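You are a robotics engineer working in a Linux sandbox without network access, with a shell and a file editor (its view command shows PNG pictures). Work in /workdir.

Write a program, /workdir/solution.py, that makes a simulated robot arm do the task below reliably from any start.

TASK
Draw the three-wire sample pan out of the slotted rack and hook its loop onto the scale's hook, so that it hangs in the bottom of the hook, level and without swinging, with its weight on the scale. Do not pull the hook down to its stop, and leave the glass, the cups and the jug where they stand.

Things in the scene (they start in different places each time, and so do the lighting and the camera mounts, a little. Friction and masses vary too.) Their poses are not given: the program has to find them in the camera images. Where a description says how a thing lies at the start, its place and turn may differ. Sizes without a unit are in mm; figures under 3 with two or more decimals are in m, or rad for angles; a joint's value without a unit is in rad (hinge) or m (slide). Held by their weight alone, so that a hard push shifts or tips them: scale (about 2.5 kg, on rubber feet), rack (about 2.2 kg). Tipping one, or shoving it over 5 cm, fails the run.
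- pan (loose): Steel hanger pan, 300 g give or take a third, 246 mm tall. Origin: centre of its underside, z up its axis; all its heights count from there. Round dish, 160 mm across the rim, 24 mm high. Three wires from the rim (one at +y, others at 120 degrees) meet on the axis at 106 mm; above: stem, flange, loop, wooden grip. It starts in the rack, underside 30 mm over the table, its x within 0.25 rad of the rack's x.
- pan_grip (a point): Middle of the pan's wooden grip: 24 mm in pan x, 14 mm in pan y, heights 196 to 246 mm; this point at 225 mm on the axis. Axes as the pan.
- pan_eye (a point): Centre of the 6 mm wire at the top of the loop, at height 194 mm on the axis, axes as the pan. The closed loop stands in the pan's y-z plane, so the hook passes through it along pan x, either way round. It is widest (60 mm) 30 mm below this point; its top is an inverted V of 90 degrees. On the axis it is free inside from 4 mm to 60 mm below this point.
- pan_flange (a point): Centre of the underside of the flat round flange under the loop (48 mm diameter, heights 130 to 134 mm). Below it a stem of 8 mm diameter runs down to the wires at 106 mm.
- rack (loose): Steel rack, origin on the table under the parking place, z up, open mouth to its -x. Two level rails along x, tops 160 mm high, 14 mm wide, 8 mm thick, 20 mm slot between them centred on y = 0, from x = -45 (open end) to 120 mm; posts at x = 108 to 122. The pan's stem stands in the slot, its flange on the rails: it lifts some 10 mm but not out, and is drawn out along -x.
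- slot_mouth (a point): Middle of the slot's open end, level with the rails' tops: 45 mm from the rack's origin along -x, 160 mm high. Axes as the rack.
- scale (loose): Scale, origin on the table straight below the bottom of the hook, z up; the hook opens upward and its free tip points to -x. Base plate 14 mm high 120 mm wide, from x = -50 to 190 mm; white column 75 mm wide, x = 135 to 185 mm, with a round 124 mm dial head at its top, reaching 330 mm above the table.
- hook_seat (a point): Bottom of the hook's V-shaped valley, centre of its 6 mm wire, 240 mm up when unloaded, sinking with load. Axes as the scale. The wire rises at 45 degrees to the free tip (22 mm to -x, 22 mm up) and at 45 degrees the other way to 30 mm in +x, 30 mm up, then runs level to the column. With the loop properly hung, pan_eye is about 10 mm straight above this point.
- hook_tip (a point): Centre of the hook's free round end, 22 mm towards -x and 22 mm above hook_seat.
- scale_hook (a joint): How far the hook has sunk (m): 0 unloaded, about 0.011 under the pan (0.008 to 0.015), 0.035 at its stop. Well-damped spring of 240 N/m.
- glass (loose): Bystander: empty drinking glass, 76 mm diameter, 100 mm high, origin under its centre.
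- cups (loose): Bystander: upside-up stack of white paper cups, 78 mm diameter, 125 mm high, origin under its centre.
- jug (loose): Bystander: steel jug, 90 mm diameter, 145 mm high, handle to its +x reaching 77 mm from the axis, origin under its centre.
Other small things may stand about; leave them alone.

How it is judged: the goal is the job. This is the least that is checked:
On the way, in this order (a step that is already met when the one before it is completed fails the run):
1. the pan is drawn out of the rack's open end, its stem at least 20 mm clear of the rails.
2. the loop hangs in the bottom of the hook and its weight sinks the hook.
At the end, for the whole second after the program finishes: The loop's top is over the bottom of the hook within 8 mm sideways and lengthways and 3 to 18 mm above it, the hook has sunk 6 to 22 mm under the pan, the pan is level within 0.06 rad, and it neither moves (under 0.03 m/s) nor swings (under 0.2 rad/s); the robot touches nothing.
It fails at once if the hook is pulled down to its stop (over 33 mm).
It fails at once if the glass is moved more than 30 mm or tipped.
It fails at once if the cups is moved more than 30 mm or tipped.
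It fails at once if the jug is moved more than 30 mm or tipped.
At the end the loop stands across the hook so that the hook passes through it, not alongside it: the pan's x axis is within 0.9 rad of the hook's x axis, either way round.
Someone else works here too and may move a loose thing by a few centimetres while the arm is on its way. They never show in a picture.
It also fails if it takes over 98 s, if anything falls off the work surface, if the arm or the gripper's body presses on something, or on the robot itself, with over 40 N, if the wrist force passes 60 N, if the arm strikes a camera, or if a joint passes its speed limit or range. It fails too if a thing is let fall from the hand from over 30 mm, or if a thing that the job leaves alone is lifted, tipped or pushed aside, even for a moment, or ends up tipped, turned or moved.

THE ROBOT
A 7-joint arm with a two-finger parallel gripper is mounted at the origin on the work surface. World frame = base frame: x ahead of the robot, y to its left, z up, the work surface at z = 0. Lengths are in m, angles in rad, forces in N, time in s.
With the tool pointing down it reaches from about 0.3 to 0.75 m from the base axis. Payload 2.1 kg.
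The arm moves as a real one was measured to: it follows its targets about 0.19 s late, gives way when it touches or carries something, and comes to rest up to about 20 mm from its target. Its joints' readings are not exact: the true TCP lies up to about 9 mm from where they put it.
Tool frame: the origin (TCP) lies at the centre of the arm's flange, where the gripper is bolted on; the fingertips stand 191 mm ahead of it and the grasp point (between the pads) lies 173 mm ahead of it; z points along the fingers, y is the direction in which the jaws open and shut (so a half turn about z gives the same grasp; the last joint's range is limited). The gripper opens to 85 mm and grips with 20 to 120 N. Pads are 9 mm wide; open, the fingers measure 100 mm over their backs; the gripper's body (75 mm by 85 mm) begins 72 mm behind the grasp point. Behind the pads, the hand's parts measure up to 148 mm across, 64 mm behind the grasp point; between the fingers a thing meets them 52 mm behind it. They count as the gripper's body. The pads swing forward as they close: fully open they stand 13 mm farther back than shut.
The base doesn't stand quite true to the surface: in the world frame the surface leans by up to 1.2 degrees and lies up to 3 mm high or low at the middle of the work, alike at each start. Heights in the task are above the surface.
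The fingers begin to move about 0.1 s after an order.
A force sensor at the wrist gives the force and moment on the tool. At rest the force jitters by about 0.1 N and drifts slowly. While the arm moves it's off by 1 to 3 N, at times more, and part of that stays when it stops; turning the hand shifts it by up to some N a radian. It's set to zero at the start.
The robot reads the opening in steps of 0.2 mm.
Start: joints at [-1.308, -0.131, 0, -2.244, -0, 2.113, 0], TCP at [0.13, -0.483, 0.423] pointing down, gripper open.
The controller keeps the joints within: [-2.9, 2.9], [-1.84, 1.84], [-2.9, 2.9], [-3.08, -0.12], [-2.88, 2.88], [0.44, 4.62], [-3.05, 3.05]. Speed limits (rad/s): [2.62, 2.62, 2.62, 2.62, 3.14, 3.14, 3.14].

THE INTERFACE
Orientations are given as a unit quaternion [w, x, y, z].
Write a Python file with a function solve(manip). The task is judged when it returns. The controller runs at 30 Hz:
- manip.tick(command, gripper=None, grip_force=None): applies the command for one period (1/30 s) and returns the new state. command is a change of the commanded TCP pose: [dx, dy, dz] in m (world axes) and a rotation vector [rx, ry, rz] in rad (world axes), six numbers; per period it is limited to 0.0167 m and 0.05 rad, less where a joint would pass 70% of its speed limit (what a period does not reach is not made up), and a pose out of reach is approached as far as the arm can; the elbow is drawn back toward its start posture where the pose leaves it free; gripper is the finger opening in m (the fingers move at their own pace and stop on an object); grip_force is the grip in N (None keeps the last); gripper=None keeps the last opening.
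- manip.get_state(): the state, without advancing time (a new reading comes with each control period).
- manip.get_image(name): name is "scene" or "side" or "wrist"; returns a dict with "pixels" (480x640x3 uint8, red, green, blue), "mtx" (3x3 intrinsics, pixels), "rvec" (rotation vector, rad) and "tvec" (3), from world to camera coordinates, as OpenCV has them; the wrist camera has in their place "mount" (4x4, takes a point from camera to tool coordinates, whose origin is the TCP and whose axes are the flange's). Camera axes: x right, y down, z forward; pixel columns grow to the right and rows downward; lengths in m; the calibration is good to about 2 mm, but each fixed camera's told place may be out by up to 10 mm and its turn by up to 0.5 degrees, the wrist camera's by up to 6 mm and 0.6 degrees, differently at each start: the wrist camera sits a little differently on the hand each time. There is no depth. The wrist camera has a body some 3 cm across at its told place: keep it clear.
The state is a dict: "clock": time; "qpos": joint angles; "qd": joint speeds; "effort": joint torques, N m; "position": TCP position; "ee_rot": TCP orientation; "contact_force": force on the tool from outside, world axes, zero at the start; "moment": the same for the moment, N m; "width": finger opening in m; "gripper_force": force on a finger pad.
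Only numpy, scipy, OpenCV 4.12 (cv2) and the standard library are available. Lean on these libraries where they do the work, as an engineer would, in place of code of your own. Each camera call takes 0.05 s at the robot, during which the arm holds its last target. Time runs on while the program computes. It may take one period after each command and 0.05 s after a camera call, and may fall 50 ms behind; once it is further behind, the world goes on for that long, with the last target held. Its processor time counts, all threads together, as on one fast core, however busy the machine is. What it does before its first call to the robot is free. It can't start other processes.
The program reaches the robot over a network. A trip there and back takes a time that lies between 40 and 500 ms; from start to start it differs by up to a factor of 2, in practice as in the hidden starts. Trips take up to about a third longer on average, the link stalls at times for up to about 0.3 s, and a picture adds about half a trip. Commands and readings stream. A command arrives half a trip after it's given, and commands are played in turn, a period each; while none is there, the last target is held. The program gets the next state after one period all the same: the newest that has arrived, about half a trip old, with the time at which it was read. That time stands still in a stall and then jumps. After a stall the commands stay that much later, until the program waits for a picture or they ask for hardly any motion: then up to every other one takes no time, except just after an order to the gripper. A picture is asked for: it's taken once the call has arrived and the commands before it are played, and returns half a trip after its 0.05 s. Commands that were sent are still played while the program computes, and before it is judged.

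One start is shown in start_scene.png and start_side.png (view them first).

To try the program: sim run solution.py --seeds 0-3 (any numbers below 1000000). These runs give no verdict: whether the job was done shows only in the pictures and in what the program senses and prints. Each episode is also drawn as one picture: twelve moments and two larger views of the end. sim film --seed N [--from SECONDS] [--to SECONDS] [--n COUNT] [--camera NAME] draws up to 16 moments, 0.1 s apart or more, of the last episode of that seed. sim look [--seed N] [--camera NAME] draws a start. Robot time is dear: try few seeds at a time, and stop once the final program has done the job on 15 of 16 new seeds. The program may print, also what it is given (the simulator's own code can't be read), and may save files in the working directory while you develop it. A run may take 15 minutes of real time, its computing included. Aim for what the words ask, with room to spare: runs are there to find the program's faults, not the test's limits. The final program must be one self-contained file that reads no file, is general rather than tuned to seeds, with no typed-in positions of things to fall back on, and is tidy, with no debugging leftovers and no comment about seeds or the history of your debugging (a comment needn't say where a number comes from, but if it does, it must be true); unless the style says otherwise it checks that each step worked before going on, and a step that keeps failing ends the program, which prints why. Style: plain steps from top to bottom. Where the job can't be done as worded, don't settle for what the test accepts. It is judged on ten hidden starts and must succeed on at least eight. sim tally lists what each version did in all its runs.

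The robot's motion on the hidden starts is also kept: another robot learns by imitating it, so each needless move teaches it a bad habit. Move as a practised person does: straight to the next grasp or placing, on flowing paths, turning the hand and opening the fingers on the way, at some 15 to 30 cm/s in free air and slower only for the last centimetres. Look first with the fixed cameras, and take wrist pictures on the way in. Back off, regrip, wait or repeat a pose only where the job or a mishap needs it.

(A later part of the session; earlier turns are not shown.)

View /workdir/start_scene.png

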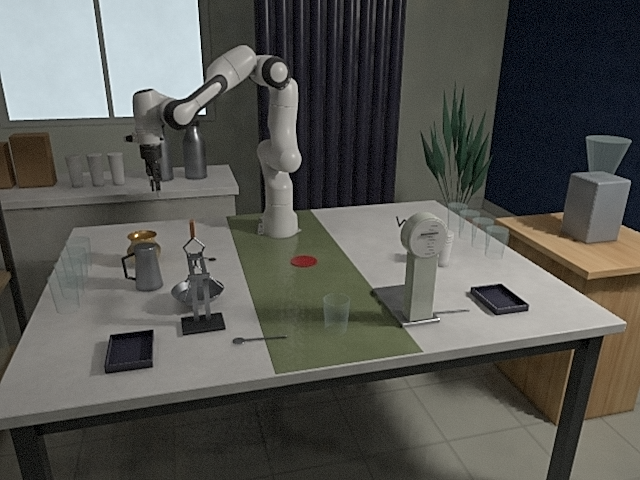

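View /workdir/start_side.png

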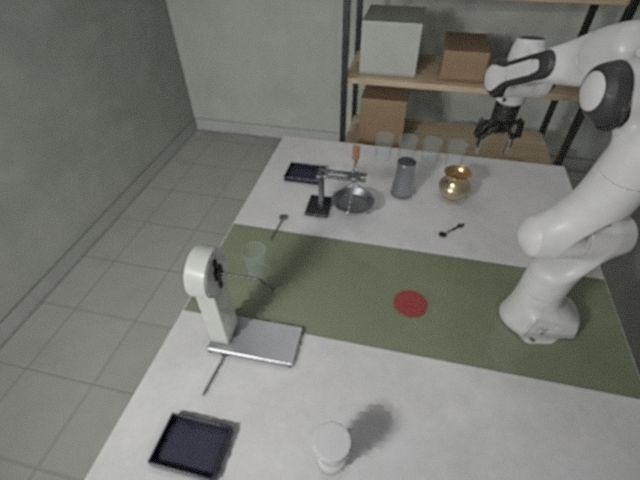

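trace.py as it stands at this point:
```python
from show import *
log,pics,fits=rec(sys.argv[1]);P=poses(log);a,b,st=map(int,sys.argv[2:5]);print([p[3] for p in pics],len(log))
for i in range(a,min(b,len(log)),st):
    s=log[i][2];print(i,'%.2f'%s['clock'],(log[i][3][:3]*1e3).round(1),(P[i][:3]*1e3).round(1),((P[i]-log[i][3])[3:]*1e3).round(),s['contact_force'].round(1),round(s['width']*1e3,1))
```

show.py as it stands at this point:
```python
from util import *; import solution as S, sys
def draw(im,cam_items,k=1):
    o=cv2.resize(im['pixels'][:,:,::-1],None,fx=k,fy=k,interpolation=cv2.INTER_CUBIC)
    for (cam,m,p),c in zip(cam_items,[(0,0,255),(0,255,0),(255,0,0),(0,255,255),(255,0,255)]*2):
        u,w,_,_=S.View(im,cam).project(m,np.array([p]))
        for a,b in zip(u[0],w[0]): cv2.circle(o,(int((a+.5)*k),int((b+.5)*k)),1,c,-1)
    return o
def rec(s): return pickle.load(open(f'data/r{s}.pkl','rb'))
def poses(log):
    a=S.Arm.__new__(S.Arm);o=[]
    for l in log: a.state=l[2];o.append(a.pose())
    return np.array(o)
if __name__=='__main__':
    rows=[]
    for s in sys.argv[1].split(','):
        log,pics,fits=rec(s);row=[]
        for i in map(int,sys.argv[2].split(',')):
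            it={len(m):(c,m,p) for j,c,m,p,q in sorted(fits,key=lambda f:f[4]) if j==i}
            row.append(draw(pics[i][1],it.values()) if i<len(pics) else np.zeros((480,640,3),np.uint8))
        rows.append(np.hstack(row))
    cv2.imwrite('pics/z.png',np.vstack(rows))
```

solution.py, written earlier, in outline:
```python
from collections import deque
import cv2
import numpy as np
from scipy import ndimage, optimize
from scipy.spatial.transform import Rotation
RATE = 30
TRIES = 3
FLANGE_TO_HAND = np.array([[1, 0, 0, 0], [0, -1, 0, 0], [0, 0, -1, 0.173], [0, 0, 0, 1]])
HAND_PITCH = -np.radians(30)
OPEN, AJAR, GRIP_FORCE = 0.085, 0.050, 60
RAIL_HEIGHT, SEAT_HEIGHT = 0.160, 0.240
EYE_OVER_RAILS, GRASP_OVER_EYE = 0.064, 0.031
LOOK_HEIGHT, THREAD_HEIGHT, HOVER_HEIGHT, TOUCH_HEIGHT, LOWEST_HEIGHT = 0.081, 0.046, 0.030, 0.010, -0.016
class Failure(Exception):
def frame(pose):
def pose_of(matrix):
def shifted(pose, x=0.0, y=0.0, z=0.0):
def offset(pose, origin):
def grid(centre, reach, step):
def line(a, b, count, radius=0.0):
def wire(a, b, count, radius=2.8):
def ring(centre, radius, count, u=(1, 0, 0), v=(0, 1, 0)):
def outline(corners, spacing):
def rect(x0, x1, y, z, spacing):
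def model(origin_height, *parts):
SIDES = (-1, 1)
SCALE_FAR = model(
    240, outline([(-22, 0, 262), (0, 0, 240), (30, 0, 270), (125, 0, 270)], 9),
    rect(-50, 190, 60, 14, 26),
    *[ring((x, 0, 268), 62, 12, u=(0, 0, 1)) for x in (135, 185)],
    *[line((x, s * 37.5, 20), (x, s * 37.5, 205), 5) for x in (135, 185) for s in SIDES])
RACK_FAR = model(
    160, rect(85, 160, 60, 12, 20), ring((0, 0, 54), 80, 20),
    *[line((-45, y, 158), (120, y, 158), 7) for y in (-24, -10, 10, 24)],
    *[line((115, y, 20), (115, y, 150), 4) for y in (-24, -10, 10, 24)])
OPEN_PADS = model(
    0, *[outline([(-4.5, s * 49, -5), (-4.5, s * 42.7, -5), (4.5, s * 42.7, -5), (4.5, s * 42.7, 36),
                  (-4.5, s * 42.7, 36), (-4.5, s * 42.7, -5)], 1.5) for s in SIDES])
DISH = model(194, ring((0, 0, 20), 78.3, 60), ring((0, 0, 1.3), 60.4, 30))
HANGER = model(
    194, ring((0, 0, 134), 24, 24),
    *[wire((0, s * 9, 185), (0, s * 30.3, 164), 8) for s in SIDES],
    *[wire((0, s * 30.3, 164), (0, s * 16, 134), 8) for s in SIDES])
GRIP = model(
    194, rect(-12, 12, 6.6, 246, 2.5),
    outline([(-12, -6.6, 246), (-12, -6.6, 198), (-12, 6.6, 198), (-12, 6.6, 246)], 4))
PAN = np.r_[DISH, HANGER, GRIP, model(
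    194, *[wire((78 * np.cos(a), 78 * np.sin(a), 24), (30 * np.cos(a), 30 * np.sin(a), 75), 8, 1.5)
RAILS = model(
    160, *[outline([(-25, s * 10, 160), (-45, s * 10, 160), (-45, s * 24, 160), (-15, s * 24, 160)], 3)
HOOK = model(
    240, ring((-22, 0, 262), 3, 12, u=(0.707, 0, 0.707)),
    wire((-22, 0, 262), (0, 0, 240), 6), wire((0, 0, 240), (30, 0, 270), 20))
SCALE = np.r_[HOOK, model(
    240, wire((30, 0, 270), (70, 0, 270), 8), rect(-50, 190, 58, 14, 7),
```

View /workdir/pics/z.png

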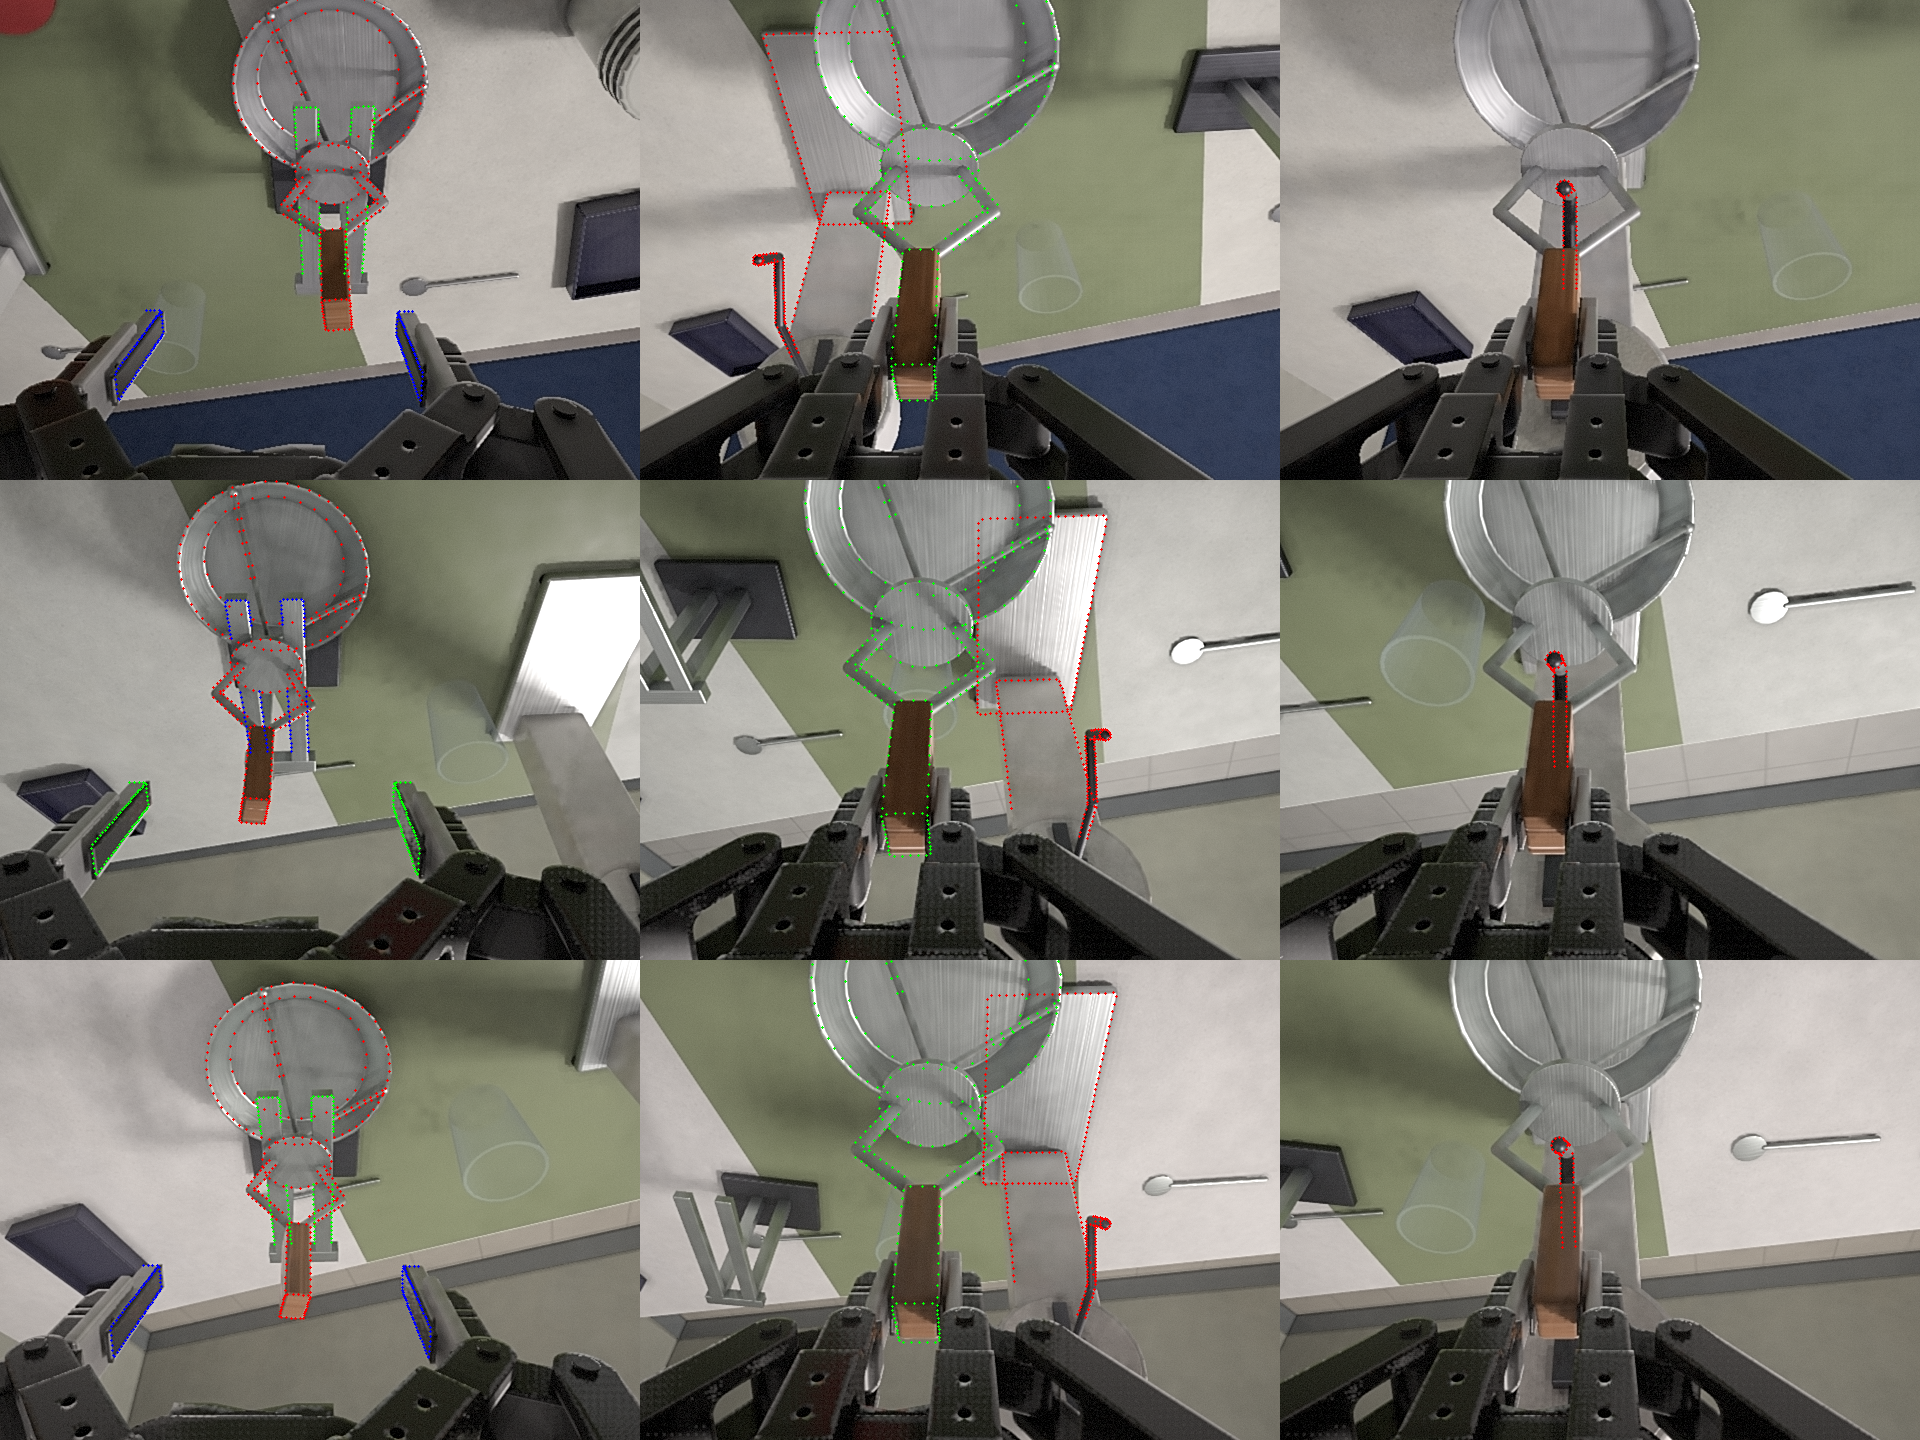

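```bash
cd /workdir; python3 trace.py 13 175 255 6;python3 trace.py 13 370 520 6; python3 trace.py 11 200 270 6; python3 trace.py 11 390 540 6 ; cat > t4.py <<'E'
from show import *; from solution import *
def fit2(v,edges,guess,reach,seed,**k):
    free=np.diag(reach)[np.flatnonzero(reach)]
    b=optimize.differential_evolution(lambda x:-v.score(edges,guess+x.T@free,v.sharp),[(-1,1)]*len(free),polish=False,seed=seed,updating='deferred',vectorized=True,**k)
    return guess+b.x@free,-b.fun
def views(s):
    log,pics,fits=rec(s)
    v=View(pics[3][1],[f for f in fits if f[0]==3][0][1]);pp=[f for f in fits if f[0]==3][0][3];a=Arm.__new__(Arm);a.state=pics[3][2];hand=a.pose()
    for part,pose in ((DISH,pp),(np.r_[HANGER,GRIP],pp),(FINGERS,hand),(LINKS,hand)): v.blank(part,pose)
    return v,fits,pics
if __name__=='__main__':
  import time
  for s in (0,1,2,11,12,13):
    v,fits,pics=views(s);g=[f for f in fits if f[0]==3][-1][3].copy();g[4:]=0
    vh=View(pics[8][1],[f for f in fits if f[0]==8][0][1]);h,q=fit2(vh,PAN,[f for f in fits if f[0]==8][0][3],(.006,.004,.006,.04,.04,.04),0,strategy='randtobest1bin',popsize=40,maxiter=200,tol=1e-4,recombination=.95)
    print(s,'hung',(h*1e3).round(1),round(q,3))
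    for sd in range(3):
        t=time.process_time();p,q=fit2(v,SCALE,g,(.012,.007,.012,.04,.035,.035),sd,strategy='randtobest1bin',popsize=25,maxiter=150,tol=5e-4,recombination=.95);print('    scale',((p-h)*1e3).round(1),round(q,3),round(time.process_time()-t,2))
    g[4:]=Rotation.from_euler('z',-g[3]).apply([-.013,-.003,0])[[1,0]]
    p,q=fit2(v,SCALE,g,(.012,.007,.012,.04,0,0),sd,strategy='randtobest1bin',popsize=25,maxiter=150,tol=5e-4,recombination=.95);print('    lean ',((p-h)*1e3).round(1),round(q,3))
    f=[f for f in fits if f[0]==2 and len(f[2])>200][-1];vr=View(pics[2][1],f[1])
    for sd in range(2):
        p,q=fit2(vr,PAN,f[3],(.008,.004,.008,.05,.035,.035),sd,strategy='randtobest1bin',popsize=25,maxiter=150,tol=5e-4,recombination=.95);print('    rack',(p*1e3).round(1),round(q,3))
E
OMP_NUM_THREADS=1 python3 t4.py
```

```text
[0, 0, 101, 301, 394, 544, 544, 544, 544, 544, 544, 544, 544, 544, 544, 544, 544, 544, 544] 544
175 8.10 [ 638.9 -168.8  255.8] [ 640.9 -166.8  257.7] [ 7.  4. 10.] [-1.3 -1.1 -0.8] 50.0
181 8.34 [ 638.9 -168.8  255.8] [ 641.4 -167.2  258.1] [ 5.  1. 10.] [-1.1 -0.8 -1.2] 27.8
187 8.53 [ 638.9 -168.8  255.8] [ 641.6 -168.   258.2] [ 4.  0. 10.] [-0.5 -0.8 -1.6] 12.5
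193 8.72 [ 638.9 -168.8  255.8] [ 641.6 -167.9  258.1] [ 5. -0.  8.] [-1.5 -0.8 -0.4] 12.5
199 8.93 [ 641.7 -167.9  258.3] [ 641.7 -167.9  258.1] [ 1. -0. -1.] [-1.8 -0.6 -0.2] 12.5
205 9.13 [ 641.4 -167.8  259.9] [ 641.8 -167.9  258.1] [ 1. -1. -2.] [-1.7 -0.7 -0.1] 12.5
211 9.32 [ 637.3 -166.4  262.3] [ 641.9 -167.9  258.3] [ 2. -1. -3.] [-1.4 -0.9 -3.9] 12.5
217 9.54 [ 625.3 -162.1  263.1] [ 642.  -167.8  258.4] [ 2. -2. -3.] [-1.2 -0.9 -3.7] 12.5
223 9.73 [ 610.3 -156.9  263.1] [ 642.1 -167.8  258.5] [ 3. -2. -4.] [-1.1 -0.7 -3.6] 12.5
229 9.93 [ 595.2 -151.5  263.2] [ 642.2 -167.6  258.5] [ 4. -2. -5.] [-1.1 -1.1 -4.4] 12.5
235 10.12 [ 578.9 -145.8  265. ] [ 639.2 -165.9  258.6] [ 6. -1. -7.] [-0.3 -1.  -4.1] 12.5
241 10.33 [ 558.5 -138.   273.3] [ 625.6 -161.1  258.7] [  9.   4. -11.] [-1.5 -1.8 -4.7] 12.5
247 10.53 [ 539.3 -120.5  286.6] [ 609.4 -156.   259. ] [ -9.  10. -15.] [-1.4 -1.3 -3.7] 12.5
253 10.73 [526.6 -87.7 302. ] [ 591.5 -150.   261.6] [-64.  13. -13.] [-0.8 -0.4 -5. ] 12.5
[0, 0, 101, 301, 394, 544, 544, 544, 544, 544, 544, 544, 544, 544, 544, 544, 544, 544, 544] 544
370 15.66 [580.4 166.6 306.4] [544.3 171.3 321.1] [9. 8. 1.] [-0.5 -2.7 -4.6] 12.5
376 15.84 [584.1 166.1 303.2] [554.4 170.  320.4] [1. 3. 2.] [-0.8 -2.  -4.2] 12.5
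382 16.05 [584.8 166.  302.5] [564.1 169.2 316.2] [-7. -2.  3.] [-0.7 -1.8 -4.2] 12.5
388 16.25 [584.8 166.  302.5] [572.  167.6 310.2] [-13.  -5.   2.] [-1.2 -2.4 -5.1] 12.5
394 17.12 [584.8 166.  302.5] [588.  163.3 302.4] [-20.  -7.   3.] [-0.6 -2.2 -4.9] 12.5
400 17.32 [584.9 165.9 301.8] [588.2 163.5 302.3] [-20.  -7.   4.] [-0.7 -1.9 -5. ] 12.5
406 17.51 [585.5 165.2 298.4] [588.2 163.6 302.3] [-20.  -7.   4.] [-0.7 -1.9 -4.9] 12.5
412 17.65 [586.6 164.2 292.8] [588.1 163.9 302.3] [-20.  -7.   4.] [-0.8 -2.  -4.7] 12.5
418 17.92 [587.6 163.2 287.1] [587.8 164.8 301.4] [-18.  -5.   5.] [-1.2 -2.3 -4.5] 12.5
424 18.06 [588.3 162.5 282.2] [588.2 165.  299.5] [-16.  -3.   4.] [-0.6 -2.3 -4.2] 12.5
430 18.33 [588.4 162.4 278.8] [589.6 165.1 294.2] [-8. -1.  1.] [-2.6 -1.3 -3.3] 12.5
436 18.53 [588.4 162.4 275.8] [590.  165.4 291.3] [-3.  1. -2.] [-3.4 -2.2 -2.7] 12.5
442 18.71 [588.4 162.4 274.3] [589.9 165.4 289. ] [ 3.  1. -4.] [-3.5 -1.9 -2.3] 12.5
448 18.92 [588.4 162.4 274.3] [589.8 165.4 286.5] [ 9. -1. -4.] [-3.3 -1.9 -1.7] 12.5
454 19.12 [588.4 162.4 274.3] [589.6 165.5 284.7] [14. -3. -4.] [-3.2 -1.5 -0.9] 12.5
460 19.32 [588.4 162.4 274.3] [589.5 165.5 283.7] [17. -5. -4.] [-3.3 -1.7 -0.9] 12.5
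466 19.53 [588.4 162.4 274.3] [589.5 165.4 283.7] [18. -5. -4.] [-3.3 -1.6 -1.1] 12.5
472 19.73 [588.4 162.4 274.3] [589.5 165.4 283.7] [19. -5. -4.] [-3.3 -1.7 -1. ] 12.5
478 19.93 [588.4 162.4 274.3] [589.5 165.4 283.8] [19. -5. -4.] [-2.8 -1.9 -1.4] 13.7
484 20.09 [588.4 162.4 274.3] [591.3 164.2 284.9] [ 19. -11.  -2.] [-0.9 -2.4 -0.9] 14.9
490 20.32 [588.4 162.4 274.3] [592.2 163.  285.5] [ 18. -13.  -1.] [-0.7 -2.3 -1.1] 16.6
496 20.52 [588.4 162.4 274.3] [592.1 163.2 285.5] [ 19. -13.  -1.] [-0.4 -2.2 -1.1] 18.0
502 20.72 [588.4 162.4 274.3] [592.1 163.3 285.5] [ 19. -13.  -1.] [-0.4 -2.3 -1.1] 19.3
508 20.93 [587.4 162.5 276.1] [592.1 163.3 285.5] [ 19. -13.  -1.] [-0.3 -2.2 -1.1] 20.8
514 21.11 [580.  163.7 289. ] [592.1 163.3 285.4] [ 20. -13.  -1.] [-0.6 -2.2 -1. ] 43.2
[0, 0, 129, 329, 423, 597, 597, 597, 597, 597, 597, 597, 597, 597, 597, 597, 597, 597, 597] 597
200 9.10 [487.4 262.9 259.9] [484.8 263.4 260.2] [-5.  1.  6.] [-0.4  0.7  0.4] 22.8
206 9.32 [487.4 262.9 259.9] [485.2 263.6 260.5] [-4. -0.  7.] [-0.9  0.8  1.1] 12.5
212 9.53 [487.4 262.9 259.9] [485.4 263.8 260.5] [-3. -1.  9.] [-0.9  0.5  0.7] 12.5
218 9.72 [485.4 263.8 260.6] [485.5 263.9 260.6] [ 0. -0.  1.] [-0.8  0.6  1.1] 12.5
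224 9.93 [485.3 263.8 261.8] [485.6 264.  260.6] [ 0. -1.  3.] [-1.2  0.7  1.2] 12.5
230 10.12 [482.2 264.6 264.3] [485.4 264.8 260.8] [-1.  1.  7.] [-0.1  1.1 -1.6] 12.5
236 10.32 [471.1 267.6 265.4] [484.8 265.9 261. ] [-1.  4. 12.] [-0.2  1.  -2.4] 12.5
242 10.53 [455.9 271.7 265.5] [483.7 267.  261.1] [-1.  7. 14.] [ 0.1  1.2 -2.8] 12.5
248 10.72 [440.4 275.9 265.6] [480.6 270.1 261. ] [ 3. 11. 13.] [ 0.3  0.  -1.3] 12.5
254 10.92 [422.9 280.4 268.6] [472.7 274.4 261.2] [ 6. 16.  2.] [-0.1 -0.4 -3. ] 12.5
260 11.10 [401.5 283.6 278.5] [460.9 280.6 261.4] [ 9. 17. -2.] [-0.5  0.2 -2.9] 12.5
266 11.31 [384.  269.9 294. ] [444.6 285.7 262.7] [23. 12. -8.] [ 0.2  1.  -3.2] 12.5
[0, 0, 129, 329, 423, 597, 597, 597, 597, 597, 597, 597, 597, 597, 597, 597, 597, 597, 597] 597
390 16.28 [ 443.7 -149.7  319.8] [ 417.2 -140.4  317.8] [-5. -3. 21.] [-0.3  0.7 -2.9] 12.5
396 16.45 [ 449.5 -151.5  314.6] [ 424.8 -143.4  318.4] [-5. -4. 20.] [-1.   1.9 -2.9] 12.5
402 16.67 [ 454.5 -153.1  310. ] [ 434.2 -146.6  318.3] [-3. -3. 14.] [-1.1  1.6 -2.6] 12.5
408 16.88 [ 456.6 -153.8  308. ] [ 441.3 -149.2  315.6] [-1. -1.  7.] [-0.   1.9 -2.5] 12.5
414 17.07 [ 456.8 -153.8  307.8] [ 446.4 -151.1  312.1] [-0.  1.  0.] [-0.8  0.9 -3. ] 12.5
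420 17.28 [ 456.8 -153.8  307.8] [ 450.9 -152.7  309.3] [ 1.  3. -5.] [-0.8  1.2 -2.6] 12.5
426 18.02 [ 456.8 -153.8  307.7] [ 454.7 -154.   311.3] [ 2.  3. -9.] [-0.4  1.3 -2.9] 12.5
432 18.22 [ 456.1 -153.6  306. ] [ 454.7 -154.   311.2] [ 2.  3. -9.] [-0.6  1.5 -2.8] 12.5
438 18.41 [ 454.1 -152.8  301.4] [ 454.9 -153.9  311.1] [ 1.  3. -8.] [-0.4  1.3 -2.9] 12.5
444 18.54 [ 451.8 -152.   296. ] [ 455.4 -154.   310.8] [ 1.  3. -6.] [-0.6  1.1 -2.3] 12.5
450 18.80 [ 449.6 -151.2  290.7] [ 457.  -154.4  308.9] [ 1.  2. -4.] [-0.7  1.4 -2.8] 12.5
456 19.02 [ 448.5 -150.8  286.5] [ 458.1 -154.8  306.1] [ 1.  3. -4.] [-0.5  1.4 -2.8] 12.5
462 19.17 [ 448.3 -150.7  283.3] [ 457.6 -154.4  302.5] [ 0.  3. -3.] [-0.6  1.6 -2.1] 12.5
468 19.42 [ 448.3 -150.7  280.3] [ 455.1 -153.1  294.5] [ 0.  3. -0.] [-0.6  1.7 -2.7] 12.5
474 19.61 [ 448.3 -150.7  277.3] [ 453.4 -152.2  289.8] [0. 3. 1.] [-0.4  1.  -2.3] 12.5
480 19.80 [ 448.3 -150.7  274.3] [ 452.3 -151.6  286.9] [-0.  1.  3.] [-0.5  1.2 -2.3] 12.5
486 20.00 [ 448.3 -150.7  271.3] [ 451.3 -151.2  284.3] [-0. -1.  3.] [-1.1  1.5 -1.9] 12.5
492 20.22 [ 448.3 -150.7  268.3] [ 450.7 -150.9  282.2] [-0. -6.  4.] [-0.1  1.6 -1.3] 12.5
498 20.42 [ 448.3 -150.7  268.3] [ 450.4 -150.7  280.6] [ -0. -10.   4.] [ 0.3  0.9 -1.1] 12.5
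504 20.59 [ 448.3 -150.7  268.3] [ 450.2 -150.6  279. ] [ -0. -14.   3.] [ 0.4  1.  -0.6] 12.5
510 20.82 [ 448.3 -150.7  268.3] [ 450.2 -150.5  276.8] [ -0. -16.   3.] [ 0.2  1.1 -0.2] 12.5
516 21.02 [ 448.3 -150.7  268.3] [ 450.2 -150.5  276.5] [ -0. -17.   2.] [-0.   1.1  0.1] 12.5
522 21.22 [ 448.3 -150.7  268.3] [ 450.2 -150.5  276.5] [ -0. -17.   3.] [ 0.3  1.2 -0.2] 12.5
528 21.40 [ 448.3 -150.7  268.3] [ 450.2 -150.5  276.6] [ -0. -17.   3.] [ 0.2  1.1 -0. ] 13.1
534 21.61 [ 448.3 -150.7  268.3] [ 450.2 -150.7  276.7] [ -0. -17.   2.] [-0.6  1.4  0.6] 14.5
0 hung [ 602.1 -315.7  237.9 -324.5    6.7   -7.4] 0.529
    scale [ 8.7 -4.9 -2.7 -4.6  6.2  0.5] 0.493 0.19
    scale [ 8.6 -4.9 -2.7 -5.4  6.   0.6] 0.493 0.2
    scale [ 8.5 -4.8 -2.6 -4.7  6.1  0.4] 0.492 0.21
    lean  [  4.3  -0.7   0.4  -4.5 -13.7  -3.9] 0.466
    rack [607.3 183.9 228.5 353.4  -2.6 -20. ] 0.611
    rack [607.2 183.9 228.7 353.4  -2.9 -20. ] 0.611
1 hung [616.7 299.3 242.7 311.3   0.2 -11.8] 0.497
    scale [ 3.9 -0.2 -2.8  1.8  9.4 -0.2] 0.579 0.16
    scale [ 3.9 -0.2 -2.8  2.   9.5 -0.2] 0.579 0.16
    scale [ 3.9 -0.3 -2.8  2.2  9.4 -0.4] 0.579 0.15
    lean  [ 1.8 -1.8 -0.8  6.6  0.8 -1.5] 0.558
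    rack [ 692.8 -207.3  224.9 -148.    -2.3  -15.3] 0.703
    rack [ 692.5 -207.3  225.1 -148.6   -3.8  -15.5] 0.703
2 hung [ 607.7 -178.6  236.1 -261.     7.8  -16.5] 0.513
    scale [ 3.8  1.4  6.6  5.2 -8.9 10.6] 0.593 0.21
    scale [ 3.8  1.4  6.6  5.4 -8.7 10.4] 0.593 0.25
    scale [ 3.4  1.7  7.   5.4 -9.4 10.3] 0.593 0.26
    lean  [ -1.1   5.8  12.    5.4 -14.    4.7] 0.574
    rack [ 515.   183.8  231.8 -296.4  -11.4  -11.4] 0.521
    rack [ 515.8  183.5  231.  -296.9   -7.7  -13. ] 0.521
11 hung [ 452.2 -152.5  241.2 -311.4   -9.9  -10.1] 0.563
    scale [ 2.5  0.9  7.8  2.   0.3 -1.5] 0.596 0.21
    scale [ 2.4  1.   8.   1.8  0.  -1.5] 0.596 0.2
    scale [ 2.7  0.8  7.7  1.9  0.5 -1.4] 0.596 0.19
    lean  [ 2.5  0.9  7.8  2.6  3.1 -1.4] 0.592
    rack [ 485.2  263.5  231.  -128.7  -11.4   -0.7] 0.606
    rack [ 487.6  262.9  228.7 -153.2    1.2    0.7] 0.605
12 hung [ 655.5  142.2  242.  -226.    -8.1  -17.3] 0.554
    scale [ 7.5 -1.3 -7.4 11.6 14.4  3.8] 0.687 0.24
    scale [ 7.3 -1.3 -7.3 11.9 14.4  3.7] 0.687 0.17
    scale [ 7.8 -1.3 -7.7 12.2 14.5  3.2] 0.687 0.18
    lean  [ 0.2 -2.5  0.  11.5  2.4  5.3] 0.662
    rack [ 501.6 -145.1  222.6 -460.9    9.   -11. ] 0.651
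    rack [ 501.9 -145.2  222.5 -462.    10.7  -10.8] 0.651
13 hung [ 577.6  166.3  242.3 -137.1    0.8  -18.1] 0.457
    scale [ 1.9  0.5 -4.  -7.9 14.9  9.8] 0.578 0.2
    scale [ 2.2  0.5 -4.3 -7.1 15.1  9.6] 0.578 0.17
    scale [ -0.1   0.2  -2.2 -19.7  12.2   9.7] 0.578 0.2
    lean  [  8.1   1.6  -8.5 -16.9  -5.7   5.7] 0.524
    rack [ 638.7 -168.7  225.  -529.1   10.2  -13. ] 0.558
    rack [ 638.6 -168.7  225.1 -529.5    9.8  -12.8] 0.558
```

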